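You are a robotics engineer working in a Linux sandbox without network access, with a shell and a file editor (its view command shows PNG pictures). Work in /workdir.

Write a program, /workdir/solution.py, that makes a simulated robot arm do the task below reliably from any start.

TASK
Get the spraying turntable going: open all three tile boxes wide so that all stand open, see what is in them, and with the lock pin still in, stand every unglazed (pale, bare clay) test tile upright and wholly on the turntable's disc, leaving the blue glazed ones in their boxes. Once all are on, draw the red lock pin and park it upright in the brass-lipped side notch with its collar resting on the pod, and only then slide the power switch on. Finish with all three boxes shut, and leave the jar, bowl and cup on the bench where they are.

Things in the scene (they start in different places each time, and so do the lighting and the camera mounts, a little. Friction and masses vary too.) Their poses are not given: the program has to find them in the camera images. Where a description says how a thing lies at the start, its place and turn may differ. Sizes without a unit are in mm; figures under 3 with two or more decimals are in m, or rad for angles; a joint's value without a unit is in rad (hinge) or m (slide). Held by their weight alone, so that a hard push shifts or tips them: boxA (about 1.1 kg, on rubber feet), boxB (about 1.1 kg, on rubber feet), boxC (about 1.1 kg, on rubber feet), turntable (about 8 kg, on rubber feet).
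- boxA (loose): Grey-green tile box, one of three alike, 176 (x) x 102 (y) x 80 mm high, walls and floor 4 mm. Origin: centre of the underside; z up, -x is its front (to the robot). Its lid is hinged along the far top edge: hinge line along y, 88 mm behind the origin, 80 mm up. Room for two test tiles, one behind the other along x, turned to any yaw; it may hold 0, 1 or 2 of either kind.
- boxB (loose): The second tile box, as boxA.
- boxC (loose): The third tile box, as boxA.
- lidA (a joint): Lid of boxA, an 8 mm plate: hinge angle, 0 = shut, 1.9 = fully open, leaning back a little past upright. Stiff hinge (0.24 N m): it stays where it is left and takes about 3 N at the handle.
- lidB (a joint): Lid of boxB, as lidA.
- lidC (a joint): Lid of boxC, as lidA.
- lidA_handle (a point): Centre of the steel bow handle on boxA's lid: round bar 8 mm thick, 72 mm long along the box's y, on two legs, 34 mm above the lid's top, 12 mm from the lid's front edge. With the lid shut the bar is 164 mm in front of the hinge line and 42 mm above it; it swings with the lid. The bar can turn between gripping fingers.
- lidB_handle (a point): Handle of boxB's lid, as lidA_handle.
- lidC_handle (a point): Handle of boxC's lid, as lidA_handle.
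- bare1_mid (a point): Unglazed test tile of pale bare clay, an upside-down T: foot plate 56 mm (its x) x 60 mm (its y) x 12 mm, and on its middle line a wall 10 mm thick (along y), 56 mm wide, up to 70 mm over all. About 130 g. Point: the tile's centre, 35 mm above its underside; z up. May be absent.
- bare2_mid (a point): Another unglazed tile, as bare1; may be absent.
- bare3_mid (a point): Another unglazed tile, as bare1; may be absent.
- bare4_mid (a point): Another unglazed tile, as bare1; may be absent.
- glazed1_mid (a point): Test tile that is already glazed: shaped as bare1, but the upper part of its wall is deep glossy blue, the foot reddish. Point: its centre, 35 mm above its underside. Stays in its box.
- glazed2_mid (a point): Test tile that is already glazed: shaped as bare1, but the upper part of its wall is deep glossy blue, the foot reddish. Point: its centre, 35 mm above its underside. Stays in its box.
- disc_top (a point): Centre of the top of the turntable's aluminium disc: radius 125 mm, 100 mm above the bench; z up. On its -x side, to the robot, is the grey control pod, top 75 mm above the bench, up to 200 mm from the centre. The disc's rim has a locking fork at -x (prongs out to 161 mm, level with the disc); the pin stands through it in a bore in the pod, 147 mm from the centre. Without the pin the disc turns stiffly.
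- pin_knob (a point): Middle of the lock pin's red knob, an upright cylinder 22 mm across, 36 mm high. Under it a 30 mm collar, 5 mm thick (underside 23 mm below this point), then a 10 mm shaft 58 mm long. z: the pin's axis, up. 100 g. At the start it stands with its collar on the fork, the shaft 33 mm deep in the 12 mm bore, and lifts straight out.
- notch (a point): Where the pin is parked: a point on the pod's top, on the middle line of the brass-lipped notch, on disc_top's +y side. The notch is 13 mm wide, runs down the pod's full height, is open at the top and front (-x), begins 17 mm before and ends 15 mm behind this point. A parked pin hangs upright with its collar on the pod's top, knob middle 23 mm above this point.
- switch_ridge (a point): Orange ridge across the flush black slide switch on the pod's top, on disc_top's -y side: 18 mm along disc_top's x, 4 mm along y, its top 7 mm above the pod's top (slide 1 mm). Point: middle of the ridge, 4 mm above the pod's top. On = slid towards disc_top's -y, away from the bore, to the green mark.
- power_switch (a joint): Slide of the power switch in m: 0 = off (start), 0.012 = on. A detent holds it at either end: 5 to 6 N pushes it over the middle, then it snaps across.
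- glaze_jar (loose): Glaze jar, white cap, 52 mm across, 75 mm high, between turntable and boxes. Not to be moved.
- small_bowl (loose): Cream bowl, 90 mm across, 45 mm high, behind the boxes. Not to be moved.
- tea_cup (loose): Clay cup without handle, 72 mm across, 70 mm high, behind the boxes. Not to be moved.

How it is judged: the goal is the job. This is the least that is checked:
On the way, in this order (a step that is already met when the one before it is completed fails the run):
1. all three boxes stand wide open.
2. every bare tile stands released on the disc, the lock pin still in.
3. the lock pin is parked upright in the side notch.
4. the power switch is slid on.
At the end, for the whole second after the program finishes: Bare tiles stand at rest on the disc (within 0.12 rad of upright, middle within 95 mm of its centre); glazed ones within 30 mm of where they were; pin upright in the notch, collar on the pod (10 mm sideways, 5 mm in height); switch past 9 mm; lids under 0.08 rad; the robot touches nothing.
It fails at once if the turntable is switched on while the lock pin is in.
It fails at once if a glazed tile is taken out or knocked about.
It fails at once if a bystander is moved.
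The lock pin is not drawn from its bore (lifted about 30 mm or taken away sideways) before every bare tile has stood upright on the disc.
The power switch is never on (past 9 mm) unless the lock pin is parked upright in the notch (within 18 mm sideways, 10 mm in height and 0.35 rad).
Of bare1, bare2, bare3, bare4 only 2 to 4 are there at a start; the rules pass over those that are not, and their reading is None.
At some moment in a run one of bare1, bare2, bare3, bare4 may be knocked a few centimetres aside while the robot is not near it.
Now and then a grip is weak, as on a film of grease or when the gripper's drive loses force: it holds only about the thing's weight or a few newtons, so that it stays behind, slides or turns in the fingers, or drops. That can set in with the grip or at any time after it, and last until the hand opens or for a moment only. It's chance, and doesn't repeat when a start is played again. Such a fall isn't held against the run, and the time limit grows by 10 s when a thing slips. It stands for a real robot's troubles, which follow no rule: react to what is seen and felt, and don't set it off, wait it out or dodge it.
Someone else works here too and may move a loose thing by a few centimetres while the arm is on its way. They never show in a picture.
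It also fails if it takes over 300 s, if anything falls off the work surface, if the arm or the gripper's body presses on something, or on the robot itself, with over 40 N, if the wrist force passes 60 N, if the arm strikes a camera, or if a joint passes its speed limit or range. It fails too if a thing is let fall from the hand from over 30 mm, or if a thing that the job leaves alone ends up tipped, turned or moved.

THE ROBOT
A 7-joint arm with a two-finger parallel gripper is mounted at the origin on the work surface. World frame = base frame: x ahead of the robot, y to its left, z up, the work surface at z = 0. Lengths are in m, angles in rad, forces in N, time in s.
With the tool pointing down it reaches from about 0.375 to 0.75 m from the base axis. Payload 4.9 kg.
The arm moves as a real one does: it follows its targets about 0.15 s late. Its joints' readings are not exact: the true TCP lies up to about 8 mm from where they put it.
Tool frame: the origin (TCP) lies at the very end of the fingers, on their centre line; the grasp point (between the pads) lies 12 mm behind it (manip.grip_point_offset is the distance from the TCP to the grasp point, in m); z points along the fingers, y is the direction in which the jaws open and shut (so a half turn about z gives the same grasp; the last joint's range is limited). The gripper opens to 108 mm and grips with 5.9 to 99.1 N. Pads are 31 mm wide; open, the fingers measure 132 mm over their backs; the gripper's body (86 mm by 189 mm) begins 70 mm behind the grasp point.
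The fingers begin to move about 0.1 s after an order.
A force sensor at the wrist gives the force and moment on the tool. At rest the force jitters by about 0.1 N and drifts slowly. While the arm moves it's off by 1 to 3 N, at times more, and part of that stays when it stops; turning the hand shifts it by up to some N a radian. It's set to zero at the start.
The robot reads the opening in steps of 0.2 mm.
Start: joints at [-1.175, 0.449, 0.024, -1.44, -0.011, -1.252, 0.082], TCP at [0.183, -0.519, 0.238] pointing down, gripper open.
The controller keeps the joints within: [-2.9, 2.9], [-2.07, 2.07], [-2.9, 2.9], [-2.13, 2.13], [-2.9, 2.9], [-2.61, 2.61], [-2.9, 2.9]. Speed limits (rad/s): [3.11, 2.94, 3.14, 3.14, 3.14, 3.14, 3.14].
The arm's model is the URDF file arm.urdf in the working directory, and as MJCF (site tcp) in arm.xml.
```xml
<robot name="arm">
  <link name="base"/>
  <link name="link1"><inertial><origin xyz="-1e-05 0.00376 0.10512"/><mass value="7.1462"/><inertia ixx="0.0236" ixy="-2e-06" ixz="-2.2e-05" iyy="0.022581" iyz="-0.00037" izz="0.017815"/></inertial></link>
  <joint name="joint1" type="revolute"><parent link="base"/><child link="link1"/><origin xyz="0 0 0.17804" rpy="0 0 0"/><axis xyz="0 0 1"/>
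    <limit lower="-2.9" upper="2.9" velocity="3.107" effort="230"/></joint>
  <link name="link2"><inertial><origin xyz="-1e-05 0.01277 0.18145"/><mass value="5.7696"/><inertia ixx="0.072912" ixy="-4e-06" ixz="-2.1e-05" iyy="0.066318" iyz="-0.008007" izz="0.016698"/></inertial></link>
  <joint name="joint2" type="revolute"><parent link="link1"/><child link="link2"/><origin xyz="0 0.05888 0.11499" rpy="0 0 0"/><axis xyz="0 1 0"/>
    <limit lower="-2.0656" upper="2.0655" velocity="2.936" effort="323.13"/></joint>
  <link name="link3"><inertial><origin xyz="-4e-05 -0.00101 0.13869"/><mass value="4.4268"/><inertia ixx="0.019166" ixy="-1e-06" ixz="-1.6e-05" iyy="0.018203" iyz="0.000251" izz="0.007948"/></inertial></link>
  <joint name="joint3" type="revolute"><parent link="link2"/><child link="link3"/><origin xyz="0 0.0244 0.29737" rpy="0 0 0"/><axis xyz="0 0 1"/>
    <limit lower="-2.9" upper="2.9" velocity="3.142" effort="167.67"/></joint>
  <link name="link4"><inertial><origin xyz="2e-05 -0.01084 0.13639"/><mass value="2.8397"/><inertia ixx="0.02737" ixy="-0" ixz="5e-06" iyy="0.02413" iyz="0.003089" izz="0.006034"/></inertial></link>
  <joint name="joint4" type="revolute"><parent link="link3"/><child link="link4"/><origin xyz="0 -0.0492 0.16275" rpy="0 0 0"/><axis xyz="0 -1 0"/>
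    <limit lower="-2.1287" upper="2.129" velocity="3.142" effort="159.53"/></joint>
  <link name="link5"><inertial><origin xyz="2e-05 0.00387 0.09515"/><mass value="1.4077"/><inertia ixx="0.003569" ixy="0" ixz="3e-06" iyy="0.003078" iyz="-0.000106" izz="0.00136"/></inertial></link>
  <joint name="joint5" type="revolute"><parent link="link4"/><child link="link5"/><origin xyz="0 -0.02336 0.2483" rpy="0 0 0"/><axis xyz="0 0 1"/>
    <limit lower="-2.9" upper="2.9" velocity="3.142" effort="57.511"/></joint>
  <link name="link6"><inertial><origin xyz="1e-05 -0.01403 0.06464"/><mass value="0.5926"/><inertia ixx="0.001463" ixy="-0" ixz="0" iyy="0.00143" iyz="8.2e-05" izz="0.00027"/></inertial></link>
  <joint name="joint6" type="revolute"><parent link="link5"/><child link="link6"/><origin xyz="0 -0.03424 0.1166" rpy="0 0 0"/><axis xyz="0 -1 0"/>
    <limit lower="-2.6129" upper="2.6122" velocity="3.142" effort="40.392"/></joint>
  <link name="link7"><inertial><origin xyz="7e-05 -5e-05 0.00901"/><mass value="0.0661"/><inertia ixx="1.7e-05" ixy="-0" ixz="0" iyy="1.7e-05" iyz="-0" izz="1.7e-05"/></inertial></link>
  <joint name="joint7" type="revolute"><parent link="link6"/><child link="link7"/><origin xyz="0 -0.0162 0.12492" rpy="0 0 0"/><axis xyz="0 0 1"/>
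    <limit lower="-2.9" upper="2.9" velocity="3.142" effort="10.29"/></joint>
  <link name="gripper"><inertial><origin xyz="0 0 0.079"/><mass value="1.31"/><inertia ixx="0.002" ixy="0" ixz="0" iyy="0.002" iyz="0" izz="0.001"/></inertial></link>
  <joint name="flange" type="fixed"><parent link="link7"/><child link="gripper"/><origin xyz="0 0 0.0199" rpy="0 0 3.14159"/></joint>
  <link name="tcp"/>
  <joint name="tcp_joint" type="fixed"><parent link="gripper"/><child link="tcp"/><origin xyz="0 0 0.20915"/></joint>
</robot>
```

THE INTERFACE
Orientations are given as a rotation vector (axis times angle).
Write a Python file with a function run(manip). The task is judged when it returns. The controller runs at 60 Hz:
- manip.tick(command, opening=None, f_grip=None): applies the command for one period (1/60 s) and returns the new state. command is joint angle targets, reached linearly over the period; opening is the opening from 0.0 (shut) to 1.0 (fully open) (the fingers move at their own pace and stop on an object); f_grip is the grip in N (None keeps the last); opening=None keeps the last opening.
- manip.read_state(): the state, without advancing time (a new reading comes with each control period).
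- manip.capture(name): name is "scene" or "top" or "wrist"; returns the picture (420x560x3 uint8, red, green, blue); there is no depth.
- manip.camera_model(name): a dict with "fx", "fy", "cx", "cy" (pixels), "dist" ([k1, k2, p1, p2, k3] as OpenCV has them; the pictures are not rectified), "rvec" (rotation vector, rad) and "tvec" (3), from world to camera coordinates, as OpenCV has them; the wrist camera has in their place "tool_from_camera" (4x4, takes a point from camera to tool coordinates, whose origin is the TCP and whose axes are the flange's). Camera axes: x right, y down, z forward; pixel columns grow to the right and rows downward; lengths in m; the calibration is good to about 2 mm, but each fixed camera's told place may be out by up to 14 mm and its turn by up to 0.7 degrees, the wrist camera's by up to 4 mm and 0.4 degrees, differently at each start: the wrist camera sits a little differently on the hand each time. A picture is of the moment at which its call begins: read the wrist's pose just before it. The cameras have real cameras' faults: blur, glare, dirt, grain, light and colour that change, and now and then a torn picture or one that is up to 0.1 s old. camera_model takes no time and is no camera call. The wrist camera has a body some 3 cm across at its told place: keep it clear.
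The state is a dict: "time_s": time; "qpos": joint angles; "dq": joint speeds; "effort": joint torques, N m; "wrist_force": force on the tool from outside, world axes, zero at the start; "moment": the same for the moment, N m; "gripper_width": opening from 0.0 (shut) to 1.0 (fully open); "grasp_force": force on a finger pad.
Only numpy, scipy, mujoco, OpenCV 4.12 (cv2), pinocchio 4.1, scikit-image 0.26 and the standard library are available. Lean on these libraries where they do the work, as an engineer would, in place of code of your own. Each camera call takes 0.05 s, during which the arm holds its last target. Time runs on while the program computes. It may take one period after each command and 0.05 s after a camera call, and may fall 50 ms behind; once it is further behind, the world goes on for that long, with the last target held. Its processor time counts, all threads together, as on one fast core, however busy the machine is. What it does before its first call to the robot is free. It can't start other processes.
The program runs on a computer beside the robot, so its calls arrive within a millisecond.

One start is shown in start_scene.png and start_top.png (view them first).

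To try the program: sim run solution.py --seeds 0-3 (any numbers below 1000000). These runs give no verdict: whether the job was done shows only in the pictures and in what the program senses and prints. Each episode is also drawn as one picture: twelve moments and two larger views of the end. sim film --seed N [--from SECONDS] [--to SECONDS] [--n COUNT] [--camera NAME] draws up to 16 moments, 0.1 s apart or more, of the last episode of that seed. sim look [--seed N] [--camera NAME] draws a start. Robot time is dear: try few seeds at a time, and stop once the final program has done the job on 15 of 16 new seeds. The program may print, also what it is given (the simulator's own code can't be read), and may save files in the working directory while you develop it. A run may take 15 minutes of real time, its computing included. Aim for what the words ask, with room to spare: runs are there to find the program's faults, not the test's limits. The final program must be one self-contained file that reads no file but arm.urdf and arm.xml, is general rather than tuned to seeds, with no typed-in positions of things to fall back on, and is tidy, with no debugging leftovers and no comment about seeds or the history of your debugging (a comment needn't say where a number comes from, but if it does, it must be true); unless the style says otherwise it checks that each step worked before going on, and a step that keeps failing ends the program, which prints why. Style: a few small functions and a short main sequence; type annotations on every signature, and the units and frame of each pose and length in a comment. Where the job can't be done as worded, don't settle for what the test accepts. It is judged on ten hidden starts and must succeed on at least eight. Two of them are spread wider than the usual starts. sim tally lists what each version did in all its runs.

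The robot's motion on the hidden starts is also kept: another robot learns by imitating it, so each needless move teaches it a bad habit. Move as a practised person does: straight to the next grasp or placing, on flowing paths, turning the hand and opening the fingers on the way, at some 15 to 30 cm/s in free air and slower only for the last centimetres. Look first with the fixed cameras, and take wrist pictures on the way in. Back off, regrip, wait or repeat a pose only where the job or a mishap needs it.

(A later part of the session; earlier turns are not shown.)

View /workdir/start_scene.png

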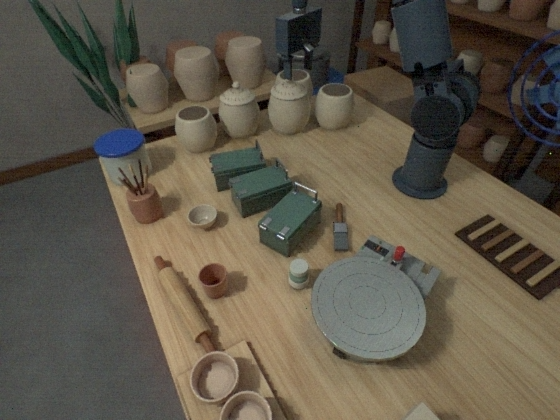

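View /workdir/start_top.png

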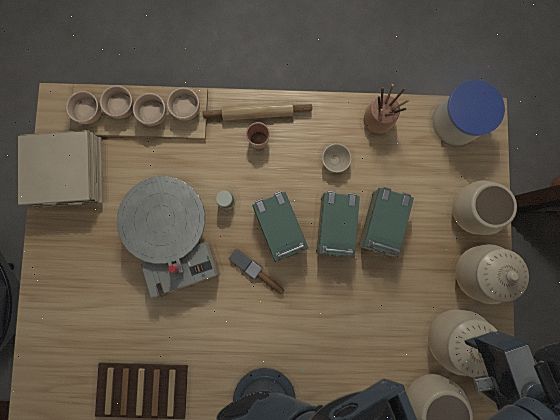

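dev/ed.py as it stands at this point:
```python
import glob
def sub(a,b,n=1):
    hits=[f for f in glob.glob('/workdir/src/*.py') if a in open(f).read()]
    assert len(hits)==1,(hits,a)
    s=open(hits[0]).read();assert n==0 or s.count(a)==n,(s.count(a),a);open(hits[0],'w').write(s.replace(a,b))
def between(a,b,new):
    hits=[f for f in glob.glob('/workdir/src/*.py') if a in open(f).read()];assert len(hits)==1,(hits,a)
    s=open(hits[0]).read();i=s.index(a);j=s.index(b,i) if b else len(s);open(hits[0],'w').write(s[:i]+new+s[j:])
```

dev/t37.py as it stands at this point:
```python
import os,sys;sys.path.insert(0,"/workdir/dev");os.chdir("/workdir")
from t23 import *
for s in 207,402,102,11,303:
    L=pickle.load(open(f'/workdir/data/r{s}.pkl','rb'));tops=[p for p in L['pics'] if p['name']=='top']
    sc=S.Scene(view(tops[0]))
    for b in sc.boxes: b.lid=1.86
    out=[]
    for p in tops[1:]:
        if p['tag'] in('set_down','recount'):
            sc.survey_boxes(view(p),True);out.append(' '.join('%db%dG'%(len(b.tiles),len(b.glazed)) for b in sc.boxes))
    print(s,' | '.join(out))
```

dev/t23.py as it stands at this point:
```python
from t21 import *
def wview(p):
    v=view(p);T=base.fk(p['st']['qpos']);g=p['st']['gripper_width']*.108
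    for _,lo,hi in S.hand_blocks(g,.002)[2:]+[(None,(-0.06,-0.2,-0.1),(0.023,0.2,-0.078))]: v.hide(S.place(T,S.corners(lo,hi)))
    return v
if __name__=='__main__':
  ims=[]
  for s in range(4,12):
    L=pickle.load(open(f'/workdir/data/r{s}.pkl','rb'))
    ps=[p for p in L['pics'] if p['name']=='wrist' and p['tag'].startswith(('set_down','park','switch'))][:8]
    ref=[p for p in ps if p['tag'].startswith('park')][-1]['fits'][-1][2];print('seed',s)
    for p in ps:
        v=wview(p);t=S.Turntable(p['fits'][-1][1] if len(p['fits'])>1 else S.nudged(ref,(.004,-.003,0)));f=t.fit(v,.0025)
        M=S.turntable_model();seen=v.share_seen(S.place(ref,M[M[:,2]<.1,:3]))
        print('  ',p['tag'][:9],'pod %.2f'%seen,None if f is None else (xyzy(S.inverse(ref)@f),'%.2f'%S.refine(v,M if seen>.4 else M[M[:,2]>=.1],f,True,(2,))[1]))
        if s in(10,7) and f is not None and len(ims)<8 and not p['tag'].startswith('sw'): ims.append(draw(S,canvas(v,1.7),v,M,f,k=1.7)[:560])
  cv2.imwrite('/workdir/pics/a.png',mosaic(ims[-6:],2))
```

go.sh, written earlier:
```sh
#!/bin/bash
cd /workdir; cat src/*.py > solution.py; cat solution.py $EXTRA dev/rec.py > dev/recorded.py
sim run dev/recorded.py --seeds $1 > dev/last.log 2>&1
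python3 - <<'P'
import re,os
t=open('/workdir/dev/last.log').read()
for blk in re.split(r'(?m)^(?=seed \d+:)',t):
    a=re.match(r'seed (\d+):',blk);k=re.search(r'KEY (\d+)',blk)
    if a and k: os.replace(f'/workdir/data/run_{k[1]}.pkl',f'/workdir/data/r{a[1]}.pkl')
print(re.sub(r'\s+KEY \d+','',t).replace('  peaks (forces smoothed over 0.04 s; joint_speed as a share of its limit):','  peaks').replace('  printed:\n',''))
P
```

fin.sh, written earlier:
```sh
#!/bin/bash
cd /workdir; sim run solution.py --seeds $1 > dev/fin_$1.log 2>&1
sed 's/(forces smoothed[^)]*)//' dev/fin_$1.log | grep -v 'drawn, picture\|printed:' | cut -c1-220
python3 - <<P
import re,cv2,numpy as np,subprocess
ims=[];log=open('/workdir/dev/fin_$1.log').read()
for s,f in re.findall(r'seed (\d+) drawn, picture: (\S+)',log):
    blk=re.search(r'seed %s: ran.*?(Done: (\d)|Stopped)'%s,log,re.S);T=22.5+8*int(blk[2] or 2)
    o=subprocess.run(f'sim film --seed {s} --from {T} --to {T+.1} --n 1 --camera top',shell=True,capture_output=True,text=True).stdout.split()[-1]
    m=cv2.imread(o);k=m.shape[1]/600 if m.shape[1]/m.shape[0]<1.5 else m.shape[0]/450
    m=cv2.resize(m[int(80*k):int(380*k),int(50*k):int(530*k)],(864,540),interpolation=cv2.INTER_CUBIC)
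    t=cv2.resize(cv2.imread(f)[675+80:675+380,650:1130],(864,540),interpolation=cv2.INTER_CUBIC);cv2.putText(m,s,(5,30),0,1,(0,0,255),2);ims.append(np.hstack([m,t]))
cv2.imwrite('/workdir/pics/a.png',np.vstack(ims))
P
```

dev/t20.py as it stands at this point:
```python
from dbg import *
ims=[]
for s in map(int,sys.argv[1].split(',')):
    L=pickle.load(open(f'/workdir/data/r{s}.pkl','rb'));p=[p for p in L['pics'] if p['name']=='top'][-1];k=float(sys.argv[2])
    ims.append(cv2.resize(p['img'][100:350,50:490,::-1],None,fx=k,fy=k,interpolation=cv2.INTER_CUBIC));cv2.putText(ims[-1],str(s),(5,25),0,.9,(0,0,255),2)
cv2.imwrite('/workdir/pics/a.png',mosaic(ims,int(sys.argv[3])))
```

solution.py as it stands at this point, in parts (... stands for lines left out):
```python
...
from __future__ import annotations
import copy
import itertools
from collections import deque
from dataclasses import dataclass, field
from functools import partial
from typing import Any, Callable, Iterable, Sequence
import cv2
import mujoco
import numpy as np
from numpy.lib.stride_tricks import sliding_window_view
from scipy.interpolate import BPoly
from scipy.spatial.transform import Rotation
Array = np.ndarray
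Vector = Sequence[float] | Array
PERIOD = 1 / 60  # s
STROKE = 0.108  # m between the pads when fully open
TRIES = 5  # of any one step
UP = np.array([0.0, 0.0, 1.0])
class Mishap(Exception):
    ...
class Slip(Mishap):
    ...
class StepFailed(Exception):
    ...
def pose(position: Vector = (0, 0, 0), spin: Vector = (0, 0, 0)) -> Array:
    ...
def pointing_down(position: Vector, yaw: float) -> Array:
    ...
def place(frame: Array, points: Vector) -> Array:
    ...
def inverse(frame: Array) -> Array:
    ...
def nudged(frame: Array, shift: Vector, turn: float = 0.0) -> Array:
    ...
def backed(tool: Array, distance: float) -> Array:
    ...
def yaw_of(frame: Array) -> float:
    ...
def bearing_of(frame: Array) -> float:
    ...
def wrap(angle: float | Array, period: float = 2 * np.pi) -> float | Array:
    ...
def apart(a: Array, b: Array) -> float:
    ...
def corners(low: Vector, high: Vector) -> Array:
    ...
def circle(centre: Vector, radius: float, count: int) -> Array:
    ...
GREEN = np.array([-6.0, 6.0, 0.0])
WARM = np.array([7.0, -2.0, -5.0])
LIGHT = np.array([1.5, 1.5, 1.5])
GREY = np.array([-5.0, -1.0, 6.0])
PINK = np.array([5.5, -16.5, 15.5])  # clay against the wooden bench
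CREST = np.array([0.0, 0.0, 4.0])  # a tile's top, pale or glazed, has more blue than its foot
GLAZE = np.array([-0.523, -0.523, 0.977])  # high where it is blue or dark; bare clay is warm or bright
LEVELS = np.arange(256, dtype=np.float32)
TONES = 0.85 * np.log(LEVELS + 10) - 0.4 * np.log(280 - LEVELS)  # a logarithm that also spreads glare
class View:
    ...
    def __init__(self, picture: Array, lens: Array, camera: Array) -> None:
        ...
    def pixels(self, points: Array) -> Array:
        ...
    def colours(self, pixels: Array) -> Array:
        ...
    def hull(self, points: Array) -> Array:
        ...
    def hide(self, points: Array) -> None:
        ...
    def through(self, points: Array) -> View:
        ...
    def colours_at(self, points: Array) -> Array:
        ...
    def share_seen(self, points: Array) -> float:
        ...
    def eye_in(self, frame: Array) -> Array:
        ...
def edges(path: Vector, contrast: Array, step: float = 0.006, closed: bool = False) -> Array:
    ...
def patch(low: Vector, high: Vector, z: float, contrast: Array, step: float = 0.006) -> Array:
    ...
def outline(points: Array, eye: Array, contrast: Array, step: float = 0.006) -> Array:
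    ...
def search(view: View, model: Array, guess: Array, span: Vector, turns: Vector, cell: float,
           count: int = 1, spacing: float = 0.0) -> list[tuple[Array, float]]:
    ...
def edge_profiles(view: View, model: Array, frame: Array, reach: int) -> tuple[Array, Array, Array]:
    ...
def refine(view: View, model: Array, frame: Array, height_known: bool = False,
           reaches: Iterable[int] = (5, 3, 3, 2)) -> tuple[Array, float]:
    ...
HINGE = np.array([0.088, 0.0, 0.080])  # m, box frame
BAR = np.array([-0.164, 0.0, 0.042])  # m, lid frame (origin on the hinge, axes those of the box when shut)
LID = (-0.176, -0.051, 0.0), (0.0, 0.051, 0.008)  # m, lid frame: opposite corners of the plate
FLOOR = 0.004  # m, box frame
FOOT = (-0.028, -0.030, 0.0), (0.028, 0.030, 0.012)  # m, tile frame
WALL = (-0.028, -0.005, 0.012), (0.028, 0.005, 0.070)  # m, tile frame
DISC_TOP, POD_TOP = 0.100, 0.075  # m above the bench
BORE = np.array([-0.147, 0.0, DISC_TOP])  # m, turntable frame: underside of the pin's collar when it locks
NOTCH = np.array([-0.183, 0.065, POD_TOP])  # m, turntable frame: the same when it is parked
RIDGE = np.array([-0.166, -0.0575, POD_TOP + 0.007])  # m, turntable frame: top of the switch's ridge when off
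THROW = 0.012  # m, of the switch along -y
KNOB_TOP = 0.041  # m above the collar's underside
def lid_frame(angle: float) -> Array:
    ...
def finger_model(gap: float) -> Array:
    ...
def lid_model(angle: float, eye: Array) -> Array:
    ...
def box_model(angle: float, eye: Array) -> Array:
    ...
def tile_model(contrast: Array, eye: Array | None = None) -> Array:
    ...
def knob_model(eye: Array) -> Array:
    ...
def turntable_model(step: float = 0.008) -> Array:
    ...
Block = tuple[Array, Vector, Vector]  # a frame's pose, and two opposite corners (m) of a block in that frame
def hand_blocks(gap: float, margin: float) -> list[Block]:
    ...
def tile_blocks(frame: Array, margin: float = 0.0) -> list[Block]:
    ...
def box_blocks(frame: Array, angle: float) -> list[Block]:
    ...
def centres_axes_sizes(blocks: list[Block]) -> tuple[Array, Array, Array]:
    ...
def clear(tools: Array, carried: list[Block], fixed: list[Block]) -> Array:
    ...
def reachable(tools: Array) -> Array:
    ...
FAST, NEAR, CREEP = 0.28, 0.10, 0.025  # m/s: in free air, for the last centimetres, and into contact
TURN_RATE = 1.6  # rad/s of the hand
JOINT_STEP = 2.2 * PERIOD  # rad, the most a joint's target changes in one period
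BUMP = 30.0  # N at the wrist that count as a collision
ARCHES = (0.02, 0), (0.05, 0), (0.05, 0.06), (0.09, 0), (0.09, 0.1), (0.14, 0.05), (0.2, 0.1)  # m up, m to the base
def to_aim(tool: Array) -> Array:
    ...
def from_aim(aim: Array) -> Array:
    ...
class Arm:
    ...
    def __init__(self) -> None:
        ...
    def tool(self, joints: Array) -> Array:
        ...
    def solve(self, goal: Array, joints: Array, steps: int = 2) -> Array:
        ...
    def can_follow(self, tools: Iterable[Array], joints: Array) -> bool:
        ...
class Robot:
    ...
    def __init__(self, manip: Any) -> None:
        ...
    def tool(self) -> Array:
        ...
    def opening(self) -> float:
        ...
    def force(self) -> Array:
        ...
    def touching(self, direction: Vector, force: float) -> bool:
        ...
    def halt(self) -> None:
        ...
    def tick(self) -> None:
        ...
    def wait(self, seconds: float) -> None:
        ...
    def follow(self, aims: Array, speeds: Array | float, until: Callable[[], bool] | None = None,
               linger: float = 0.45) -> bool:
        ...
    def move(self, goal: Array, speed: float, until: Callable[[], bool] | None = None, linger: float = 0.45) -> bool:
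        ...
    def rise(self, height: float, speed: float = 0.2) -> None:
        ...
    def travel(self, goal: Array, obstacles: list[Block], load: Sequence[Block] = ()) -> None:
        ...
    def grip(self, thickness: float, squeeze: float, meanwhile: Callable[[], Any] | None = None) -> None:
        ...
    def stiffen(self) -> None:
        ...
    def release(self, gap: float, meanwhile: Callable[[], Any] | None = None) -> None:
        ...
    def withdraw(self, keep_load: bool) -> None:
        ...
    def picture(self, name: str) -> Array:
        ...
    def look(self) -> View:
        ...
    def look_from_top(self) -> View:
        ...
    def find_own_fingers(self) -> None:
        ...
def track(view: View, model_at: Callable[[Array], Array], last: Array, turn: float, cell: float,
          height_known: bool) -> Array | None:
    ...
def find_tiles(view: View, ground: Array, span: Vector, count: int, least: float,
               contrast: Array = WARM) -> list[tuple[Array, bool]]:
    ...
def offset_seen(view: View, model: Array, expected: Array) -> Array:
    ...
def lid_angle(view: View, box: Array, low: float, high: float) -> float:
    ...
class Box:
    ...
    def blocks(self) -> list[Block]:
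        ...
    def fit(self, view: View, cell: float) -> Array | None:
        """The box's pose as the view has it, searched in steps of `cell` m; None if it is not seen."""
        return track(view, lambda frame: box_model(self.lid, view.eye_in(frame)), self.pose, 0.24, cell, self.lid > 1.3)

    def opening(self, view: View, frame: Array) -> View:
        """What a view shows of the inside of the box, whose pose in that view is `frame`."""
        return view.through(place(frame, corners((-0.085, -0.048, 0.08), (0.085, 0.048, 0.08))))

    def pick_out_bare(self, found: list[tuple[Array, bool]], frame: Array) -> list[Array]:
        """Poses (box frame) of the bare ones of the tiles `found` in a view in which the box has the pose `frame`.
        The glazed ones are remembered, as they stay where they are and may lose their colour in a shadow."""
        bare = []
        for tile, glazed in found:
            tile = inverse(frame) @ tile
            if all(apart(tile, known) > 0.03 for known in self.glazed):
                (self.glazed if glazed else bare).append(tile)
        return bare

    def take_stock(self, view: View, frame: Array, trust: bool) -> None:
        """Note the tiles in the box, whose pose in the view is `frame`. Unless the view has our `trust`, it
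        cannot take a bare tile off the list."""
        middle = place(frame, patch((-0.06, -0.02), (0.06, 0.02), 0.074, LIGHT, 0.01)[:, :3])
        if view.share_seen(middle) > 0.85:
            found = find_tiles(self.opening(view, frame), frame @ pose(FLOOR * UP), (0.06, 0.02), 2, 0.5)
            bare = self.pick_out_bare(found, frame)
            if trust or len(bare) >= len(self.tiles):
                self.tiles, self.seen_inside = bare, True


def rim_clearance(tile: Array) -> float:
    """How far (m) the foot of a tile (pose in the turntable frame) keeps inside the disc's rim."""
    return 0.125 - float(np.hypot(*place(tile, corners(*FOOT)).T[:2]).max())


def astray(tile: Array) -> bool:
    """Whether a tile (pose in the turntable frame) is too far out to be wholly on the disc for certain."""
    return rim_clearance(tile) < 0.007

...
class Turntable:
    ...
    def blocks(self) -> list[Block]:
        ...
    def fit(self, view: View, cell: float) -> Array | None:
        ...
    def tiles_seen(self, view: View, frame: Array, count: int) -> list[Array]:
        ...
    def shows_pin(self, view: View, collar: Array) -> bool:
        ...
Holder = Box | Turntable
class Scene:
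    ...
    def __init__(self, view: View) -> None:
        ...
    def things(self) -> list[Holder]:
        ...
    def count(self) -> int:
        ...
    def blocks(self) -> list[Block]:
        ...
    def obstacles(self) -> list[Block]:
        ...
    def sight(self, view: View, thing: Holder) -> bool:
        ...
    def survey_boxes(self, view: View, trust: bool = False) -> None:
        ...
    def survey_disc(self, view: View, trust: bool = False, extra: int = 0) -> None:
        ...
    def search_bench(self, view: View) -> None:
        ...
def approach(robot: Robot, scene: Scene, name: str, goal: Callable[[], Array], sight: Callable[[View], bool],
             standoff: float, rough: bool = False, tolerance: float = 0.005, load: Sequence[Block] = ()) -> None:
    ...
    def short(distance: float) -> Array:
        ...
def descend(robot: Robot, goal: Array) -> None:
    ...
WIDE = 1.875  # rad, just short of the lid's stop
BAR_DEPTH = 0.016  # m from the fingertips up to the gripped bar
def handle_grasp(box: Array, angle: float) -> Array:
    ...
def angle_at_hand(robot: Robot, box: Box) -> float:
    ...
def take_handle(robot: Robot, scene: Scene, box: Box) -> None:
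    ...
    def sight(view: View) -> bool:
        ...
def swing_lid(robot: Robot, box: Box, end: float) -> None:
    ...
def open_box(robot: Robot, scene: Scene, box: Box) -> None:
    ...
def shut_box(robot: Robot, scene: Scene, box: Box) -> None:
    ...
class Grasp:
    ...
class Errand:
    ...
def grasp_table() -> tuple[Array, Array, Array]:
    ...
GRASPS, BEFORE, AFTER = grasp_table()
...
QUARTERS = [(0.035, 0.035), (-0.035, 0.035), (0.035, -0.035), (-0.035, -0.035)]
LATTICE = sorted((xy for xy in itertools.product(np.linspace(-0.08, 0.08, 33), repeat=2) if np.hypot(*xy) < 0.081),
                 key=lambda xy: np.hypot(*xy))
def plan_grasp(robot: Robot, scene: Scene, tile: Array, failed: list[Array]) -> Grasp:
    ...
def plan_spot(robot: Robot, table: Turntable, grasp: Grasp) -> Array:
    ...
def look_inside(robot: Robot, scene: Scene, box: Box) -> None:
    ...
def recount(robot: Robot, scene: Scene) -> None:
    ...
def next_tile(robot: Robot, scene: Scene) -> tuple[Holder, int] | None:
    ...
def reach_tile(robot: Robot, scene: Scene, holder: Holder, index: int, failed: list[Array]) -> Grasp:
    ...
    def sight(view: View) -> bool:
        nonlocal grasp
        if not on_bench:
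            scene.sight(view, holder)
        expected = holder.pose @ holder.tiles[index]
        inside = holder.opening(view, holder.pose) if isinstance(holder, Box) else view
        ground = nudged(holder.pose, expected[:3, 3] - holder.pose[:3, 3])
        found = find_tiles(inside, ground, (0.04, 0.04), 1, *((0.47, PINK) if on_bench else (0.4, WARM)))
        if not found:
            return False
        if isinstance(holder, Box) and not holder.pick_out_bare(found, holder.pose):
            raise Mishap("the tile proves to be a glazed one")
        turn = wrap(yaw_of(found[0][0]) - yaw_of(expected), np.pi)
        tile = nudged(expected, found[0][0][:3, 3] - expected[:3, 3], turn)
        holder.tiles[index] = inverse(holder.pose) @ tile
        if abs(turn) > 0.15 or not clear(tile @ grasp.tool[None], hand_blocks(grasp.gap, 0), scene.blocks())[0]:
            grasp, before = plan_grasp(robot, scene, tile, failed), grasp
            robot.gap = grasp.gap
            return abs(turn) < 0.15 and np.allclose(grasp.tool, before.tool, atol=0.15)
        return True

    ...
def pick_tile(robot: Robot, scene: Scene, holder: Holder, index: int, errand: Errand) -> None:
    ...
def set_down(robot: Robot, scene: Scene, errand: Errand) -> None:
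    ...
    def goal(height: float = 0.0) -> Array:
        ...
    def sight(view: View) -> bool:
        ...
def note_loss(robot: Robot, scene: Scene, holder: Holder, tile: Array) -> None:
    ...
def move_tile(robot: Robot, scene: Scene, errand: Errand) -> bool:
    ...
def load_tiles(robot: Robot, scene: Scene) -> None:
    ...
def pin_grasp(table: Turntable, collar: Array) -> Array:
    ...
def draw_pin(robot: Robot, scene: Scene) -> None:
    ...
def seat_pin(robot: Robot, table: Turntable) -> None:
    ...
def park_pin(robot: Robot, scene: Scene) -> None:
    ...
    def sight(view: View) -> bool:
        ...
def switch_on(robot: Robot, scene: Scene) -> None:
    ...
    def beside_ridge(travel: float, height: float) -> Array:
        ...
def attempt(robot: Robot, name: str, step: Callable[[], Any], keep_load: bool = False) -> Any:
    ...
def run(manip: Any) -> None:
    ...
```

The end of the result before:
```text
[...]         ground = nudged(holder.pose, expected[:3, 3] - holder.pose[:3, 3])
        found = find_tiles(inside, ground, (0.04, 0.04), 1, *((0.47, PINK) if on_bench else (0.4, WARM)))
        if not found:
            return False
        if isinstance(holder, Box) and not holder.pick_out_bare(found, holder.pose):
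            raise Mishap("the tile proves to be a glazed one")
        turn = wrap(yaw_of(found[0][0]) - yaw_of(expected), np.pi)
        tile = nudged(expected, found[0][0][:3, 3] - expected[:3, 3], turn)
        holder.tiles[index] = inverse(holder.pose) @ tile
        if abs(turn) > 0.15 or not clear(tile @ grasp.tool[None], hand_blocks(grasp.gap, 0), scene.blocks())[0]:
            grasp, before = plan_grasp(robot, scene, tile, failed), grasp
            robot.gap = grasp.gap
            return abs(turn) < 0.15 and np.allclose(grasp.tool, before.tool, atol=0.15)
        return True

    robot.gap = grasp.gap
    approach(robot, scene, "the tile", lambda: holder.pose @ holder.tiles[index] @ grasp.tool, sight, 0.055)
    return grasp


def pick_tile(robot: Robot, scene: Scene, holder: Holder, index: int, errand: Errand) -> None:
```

```bash
cd /workdir/dev && python3 - <<'E'
from ed import *
sub('''        if not found:
            return False
        if isinstance(holder, Box) and not holder.pick_out_bare(found, holder.pose):
            raise Mishap("the tile proves to be a glazed one")
        turn = wrap(yaw_of(found[0][0]) - yaw_of(expected), np.pi)
        tile = nudged(expected, found[0][0][:3, 3] - expected[:3, 3], turn)
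''','''        seen = next((tile for tile, glazed in found if not glazed), None)
        if seen is None:
            return False
        turn = wrap(yaw_of(seen) - yaw_of(expected), np.pi)
        tile = nudged(expected, seen[:3, 3] - expected[:3, 3], turn)
''')
between('''    def pick_out_bare(self''','''def rim_clearance''','''    def take_stock(self, view: View, frame: Array, trust: bool) -> None:
        """Note the tiles in the box, whose pose in the view is `frame`. Unless the view has our `trust`, it cannot
        take a bare tile off the list. Glazed ones stay on theirs, as a shadow may rob them of their colour."""
        middle = place(frame, patch((-0.06, -0.02), (0.06, 0.02), 0.074, LIGHT, 0.01)[:, :3])
        if view.share_seen(middle) < 0.85:
            return
        bare = []
        for tile, glazed in find_tiles(self.opening(view, frame), frame @ pose(FLOOR * UP), (0.06, 0.02), 2, 0.5):
            if all(apart(tile, frame @ known) > 0.03 for known in self.glazed):
                (self.glazed if glazed else bare).append(inverse(frame) @ tile)
        if trust or len(bare) >= len(self.tiles):
            self.tiles, self.seen_inside = bare, True


''')
E
python3 t37.py | head -2; cd ..; cat src/*.py > solution.py; awk 'length>120' solution.py; md5sum solution.py; dev/fin.sh 500-503
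```

View /workdir/pics/a.png

```text
207 2b0G 0b1G 1b0G | 2b0G 0b2G 0b0G | 2b0G 0b2G 0b0G | 1b0G 0b2G 0b0G | 0b0G 0b2G 0b0G | 0b0G 0b2G 0b0G | 0b0G 0b2G 0b0G
402 2b0G 1b1G 0b0G | 2b0G 0b1G 0b0G | 2b0G 0b1G 0b1G | 1b0G 0b1G 0b1G | 0b0G 0b1G 0b1G
e06dd49afabdceca3210cfd7f541a442  solution.py
seed 500: ran (62.45 s)
  peaks : {'wrist_N': 17.2, 'joint_speed': 0.66}
    Done: 2 tiles stand on the disc.
seed 501: ran (78.78 s)
  peaks : {'wrist_N': 22.76, 'joint_speed': 0.51}; upsets: ['bare4 knocked at 13.1 s']
    Done: 4 tiles stand on the disc.
seed 502: ran (89.45 s)
  peaks : {'wrist_N': 15.77, 'joint_speed': 0.5}; upsets: ['bare1 knocked at 55.0 s']
    Done: 4 tiles stand on the disc.
seed 503: ran (74.88 s)
  peaks : {'wrist_N': 15.75, 'joint_speed': 0.51}; upsets: ['bare2 knocked at 53.8 s']
    65.3 s, loading a tile: the wrist camera gives no steady fix on the tile
    Done: 2 tiles stand on the disc.
4 run
```

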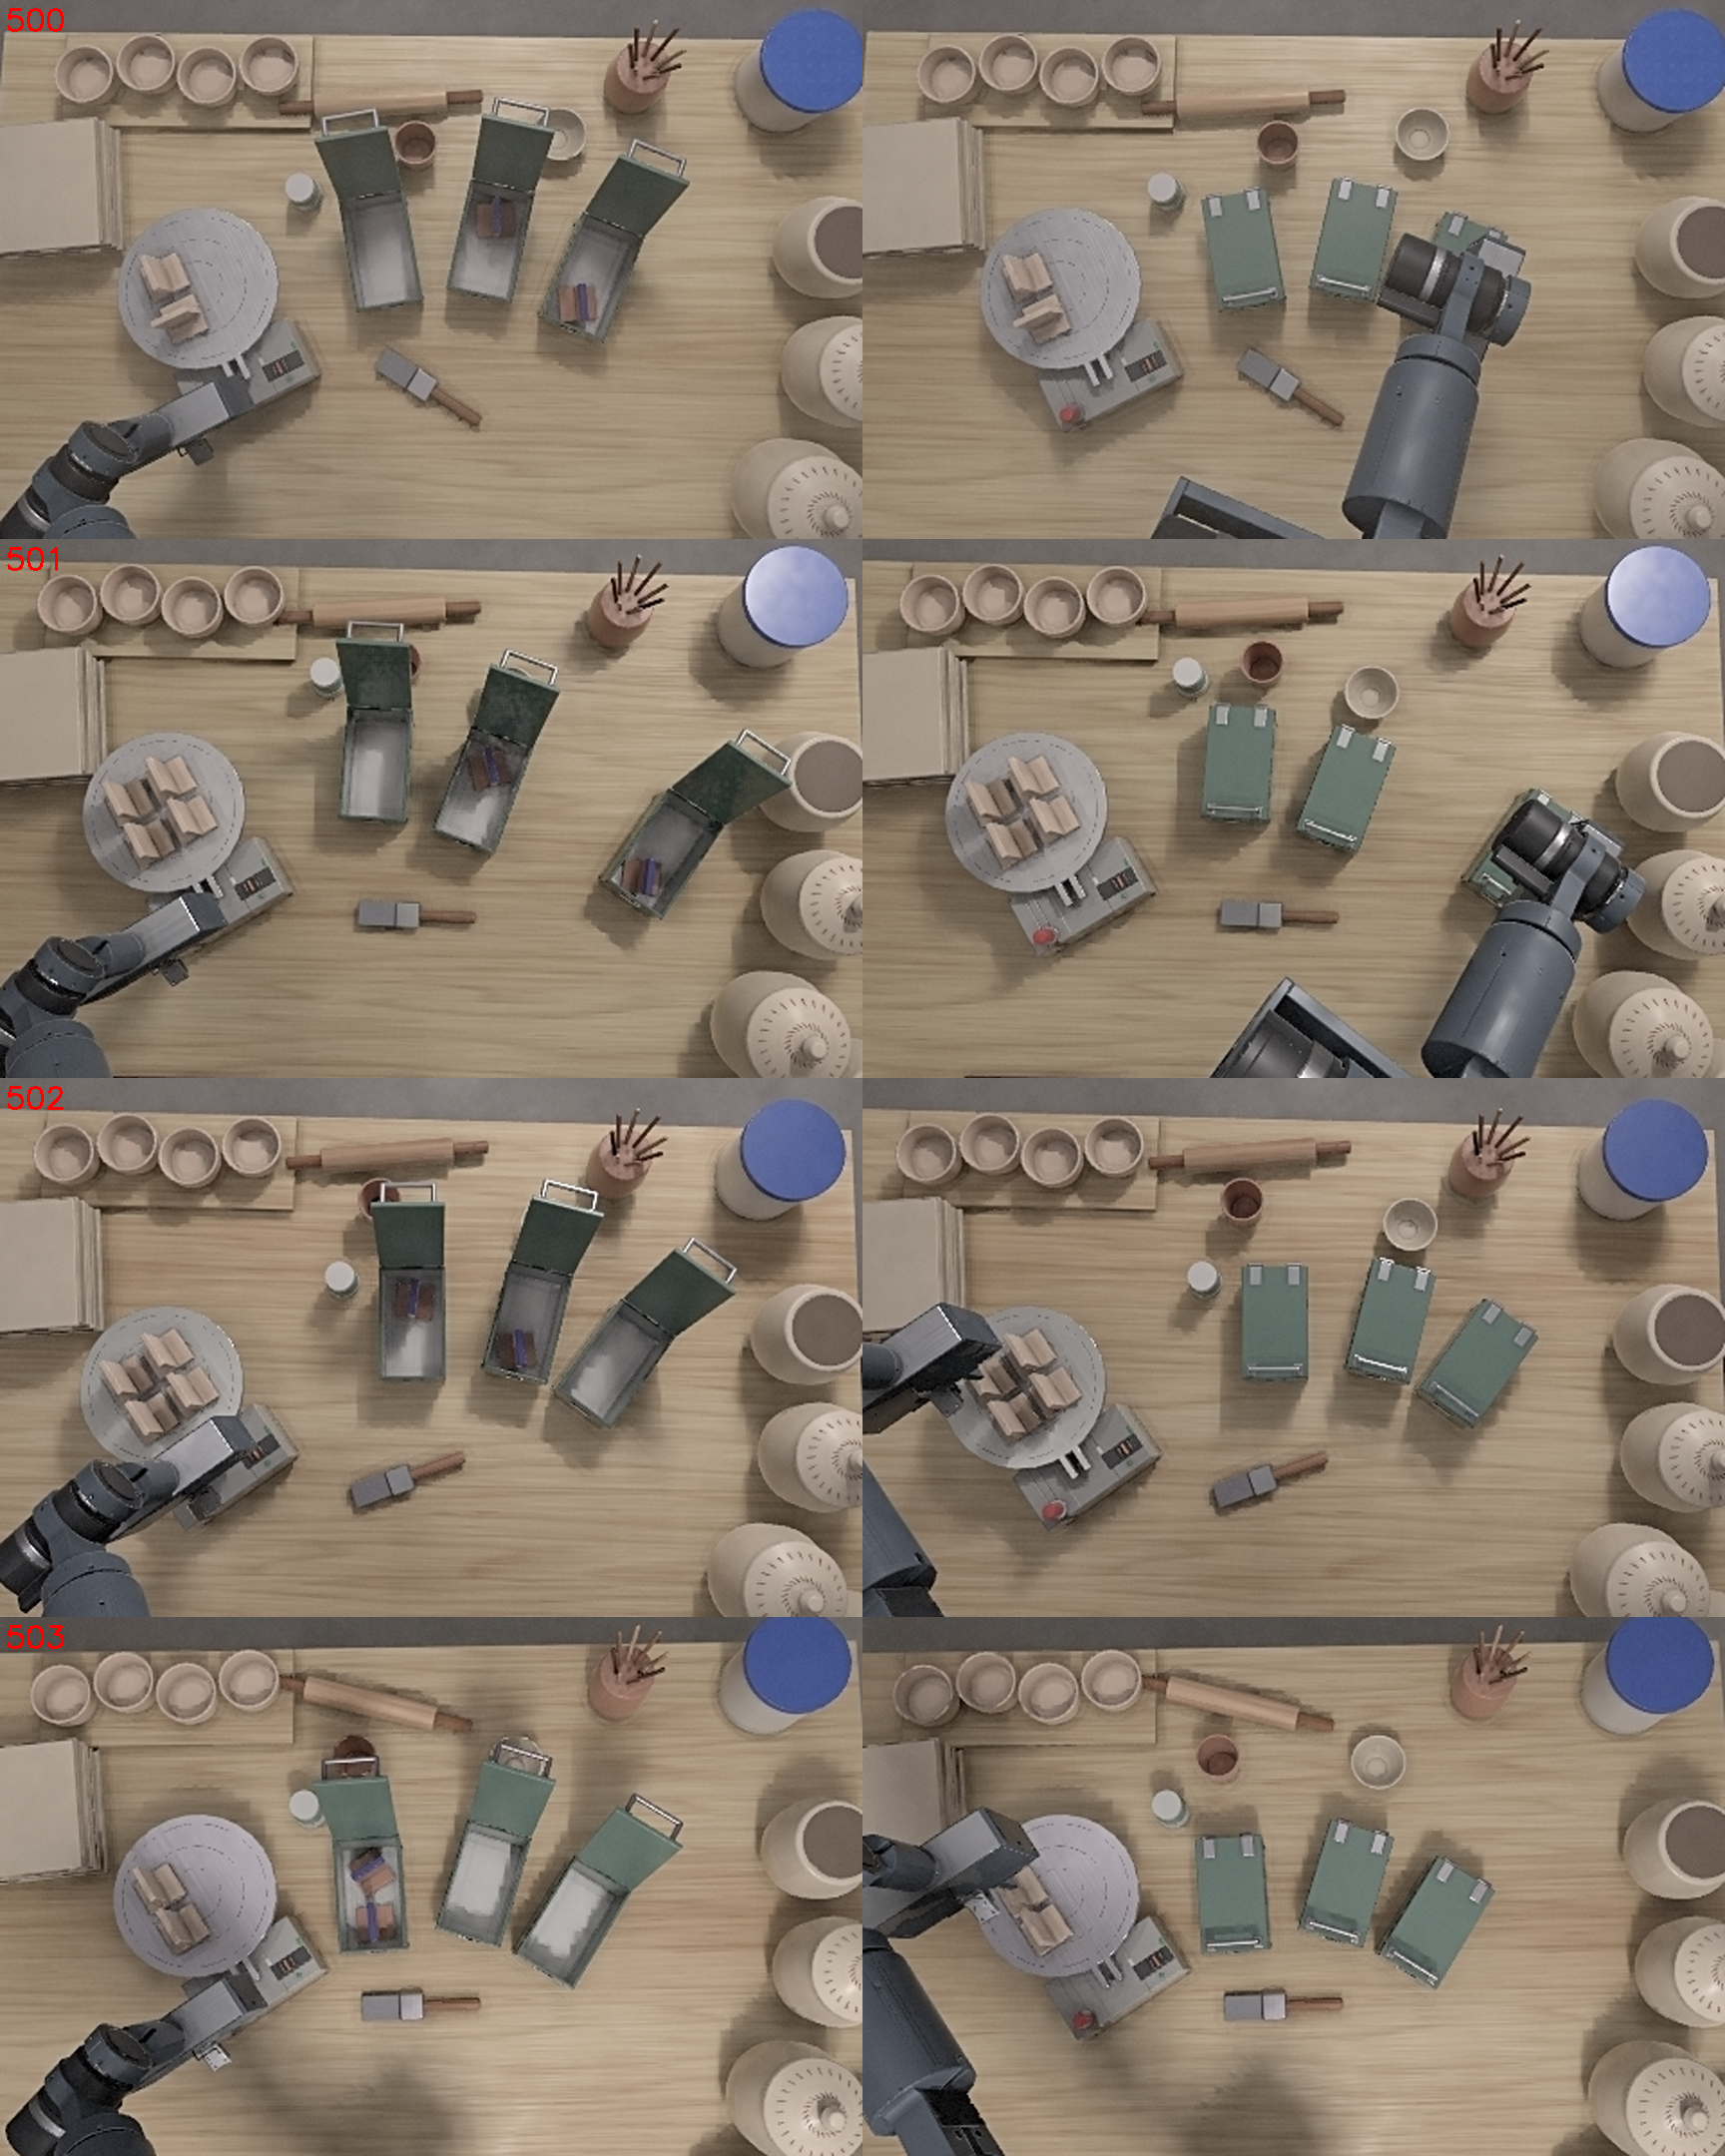

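```bash
cd /workdir && dev/go.sh 503 | cut -c1-200; python3 dev/show.py 503 ev 60 76| grep -E 'plan_g|find_tiles ->|MISHAP in pick_tile:|n=72' | cut -c1-130 | head -50; cat > dev/t38.py <<'E'
from t23 import *
import os
cases=[]
for s in 503,1,9,101,207:
    L=pickle.load(open(f'/workdir/data/r{s}.pkl','rb'))
    for i,p in enumerate(L['pics']):
        if p['tag']=='pick_tile/approach' and any(len(f[0]) in(42,146,147) for f in p['fits']) and p['st']['time_s']<(67.5 if s==1 else 64 if s==9 else 999): cases.append((s,i,p))
pickle.dump(cases,open('/workdir/data/rim.pk','wb'));print([(s,i) for s,i,_ in cases])
ims=[]
for s,i,p in cases:
    v=wview(p);im=canvas(v,1)
    for f in p['fits']: draw(S,im,v,f[0],f[2],k=1)
    cv2.putText(im,'%d %d'%(s,i),(5,300),0,.7,(0,0,255),2);ims.append(im[:310])
cv2.imwrite('/workdir/pics/a.png',mosaic(ims,3))
E
cd dev; python3 t38.py
```

View /workdir/pics/a.png

```text
seed 503: ran (92.42 s, 0.33 s of it while the program computed)
  peaks {'wrist_N': 16.54, 'joint_speed': 0.57}; upsets: ['bare2 knocked at 53.8 s']
    63.5 s, loading a tile: the wrist camera gives no steady fix on the tile
    69.2 s, loading a tile: the wrist camera gives no steady fix on the tile
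    75.0 s, loading a tile: the wrist camera gives no steady fix on the tile
    79.7 s, loading a tile: the wrist camera gives no steady fix on the tile
    Done: 2 tiles stand on the disc.
seed 503 drawn, picture: /workdir/pics/film_85_503.png
1 run

 62.47    pic26 wrist fit n=72 (476.6 432.6 103.9 131.9) score [0.41] agree 0.35
 62.47 find_tiles ->  [4 ms]
 62.68    pic27 wrist fit n=72 (484.3 426.9 103.9 41.2) score [0.41] agree 0.33
 62.68 find_tiles ->  [8 ms]
 62.85    pic28 wrist fit n=72 (484.3 426.9 103.9 41.0) score [0.4] agree 0.32
 62.85 find_tiles ->  [8 ms]
 63.02    pic29 wrist fit n=72 (483.7 427.8 103.9 37.9) score [0.38] agree 0.20
 63.02 find_tiles ->  [8 ms]
 63.18    pic30 wrist fit n=72 (484.5 427.2 103.9 41.5) score [0.37] agree 0.35
 63.18 find_tiles ->  [12 ms]
 63.35    pic31 wrist fit n=72 (479.8 432.8 103.9 42.7) score [0.38] agree 0.19
 63.35 find_tiles ->  [12 ms]
 63.50 MISHAP in pick_tile: the wrist camera gives no steady fix on the tile
 65.62    pic32 top fit n=72 (459.3 351.5 103.9 34.4) score [0.65, 0.53] agree 0.78
 65.62    pic32 top fit n=72 (474.0 425.8 103.9 40.3) score [0.65, 0.53] agree 0.58
 65.62 find_tiles -> (-34.2 40.2 -0.0 1.1)b (19.0 94.1 -0.0 6.9)b [28 ms]
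 65.62 plan_grasp -> tile (471.7 433.6 103.9 40.4) [0.0, 0.0, 0.0, 0.0, 32.0, 32.0] [4 ms]
 67.17    pic33 wrist fit n=72 (476.3 432.7 103.9 131.9) score [0.46] agree 0.38
 67.17 find_tiles -> (3.4 -3.8 -0.0 98.6)b [8 ms]
 67.17 plan_grasp -> tile (476.3 432.7 103.9 -48.1) [0.0, 0.0, 0.0, 0.0, 32.0, 32.0] [8 ms]
 68.28    pic34 wrist fit n=72 (494.8 412.5 103.9 31.0) score [0.49] agree 0.19
 68.28 find_tiles ->  [8 ms]
 68.50    pic35 wrist fit n=72 (494.8 414.1 103.9 34.6) score [0.47] agree 0.22
 68.50 find_tiles ->  [4 ms]
 68.67    pic36 wrist fit n=72 (501.5 407.8 103.9 41.3) score [0.44] agree 0.25
 68.67 find_tiles ->  [8 ms]
 68.85    pic37 wrist fit n=72 (495.8 408.7 103.9 29.9) score [0.44] agree 0.12
 68.85 find_tiles ->  [4 ms]
 69.02    pic38 wrist fit n=72 (501.6 406.5 103.9 38.8) score [0.46] agree 0.24
 69.02 find_tiles ->  [4 ms]
 69.17 MISHAP in pick_tile: the wrist camera gives no steady fix on the tile
 71.30    pic39 top fit n=72 (459.3 351.4 103.9 33.9) score [0.65, 0.52] agree 0.78
 71.30    pic39 top fit n=72 (473.9 425.7 103.9 40.0) score [0.65, 0.52] agree 0.58
 71.30 find_tiles -> (-34.3 40.2 -0.0 0.4)b (18.8 94.1 -0.0 6.5)b [28 ms]
 71.30 plan_grasp -> tile (478.5 428.5 103.9 -48.0) [0.0, 0.0, 0.0, 0.0, 32.0, 32.0] [4 ms]
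 72.87    pic40 wrist fit n=72 (476.8 435.1 97.4 42.5) score [0.53] agree 0.52
 72.87 find_tiles -> (-0.9 5.8 0.0 9.6)b [12 ms]
 72.87 plan_grasp -> tile (476.8 435.1 97.4 -137.5) [0.0, 0.0, 0.0, 180.0, 32.0, 32.0] [4 ms]
 74.02    pic41 wrist fit n=72 (478.3 433.1 97.4 40.5) score [0.45] agree 0.35
 74.02 find_tiles ->  [4 ms]
 74.20    pic42 wrist fit n=72 (477.1 434.3 97.4 40.9) score [0.33] agree 0.38
 74.20 find_tiles ->  [8 ms]
 74.38    pic43 wrist fit n=72 (484.1 426.0 97.4 41.6) score [0.36] agree 0.42
 74.38 find_tiles ->  [8 ms]
 74.55    pic44 wrist fit n=72 (483.8 425.8 97.4 42.1) score [0.38] agree 0.45
 74.55 find_tiles -> (1.5 -13.0 -0.0 9.1)b [8 ms]
 74.83    pic45 wrist fit n=72 (483.6 425.6 97.4 41.6) score [0.37] agree 0.40
 74.83 find_tiles ->  [8 ms]
 74.98 MISHAP in pick_tile: the wrist camera gives no steady fix on the tile
[(503, 26), (503, 27), (503, 28), (503, 29), (503, 30), (503, 31), (503, 33), (503, 34), (503, 35), (503, 36), (503, 37), (503, 38), (503, 40), (503, 41), (503, 42), (503, 43), (503, 44), (503, 45), (503, 47), (503, 48), (503, 49), (503, 50), (503, 51), (503, 52), (503, 54), (503, 55), (503, 56), (503, 57), (503, 58), (503, 59), (1, 28), (9, 27), (101, 28), (101, 29), (207, 40)]
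```

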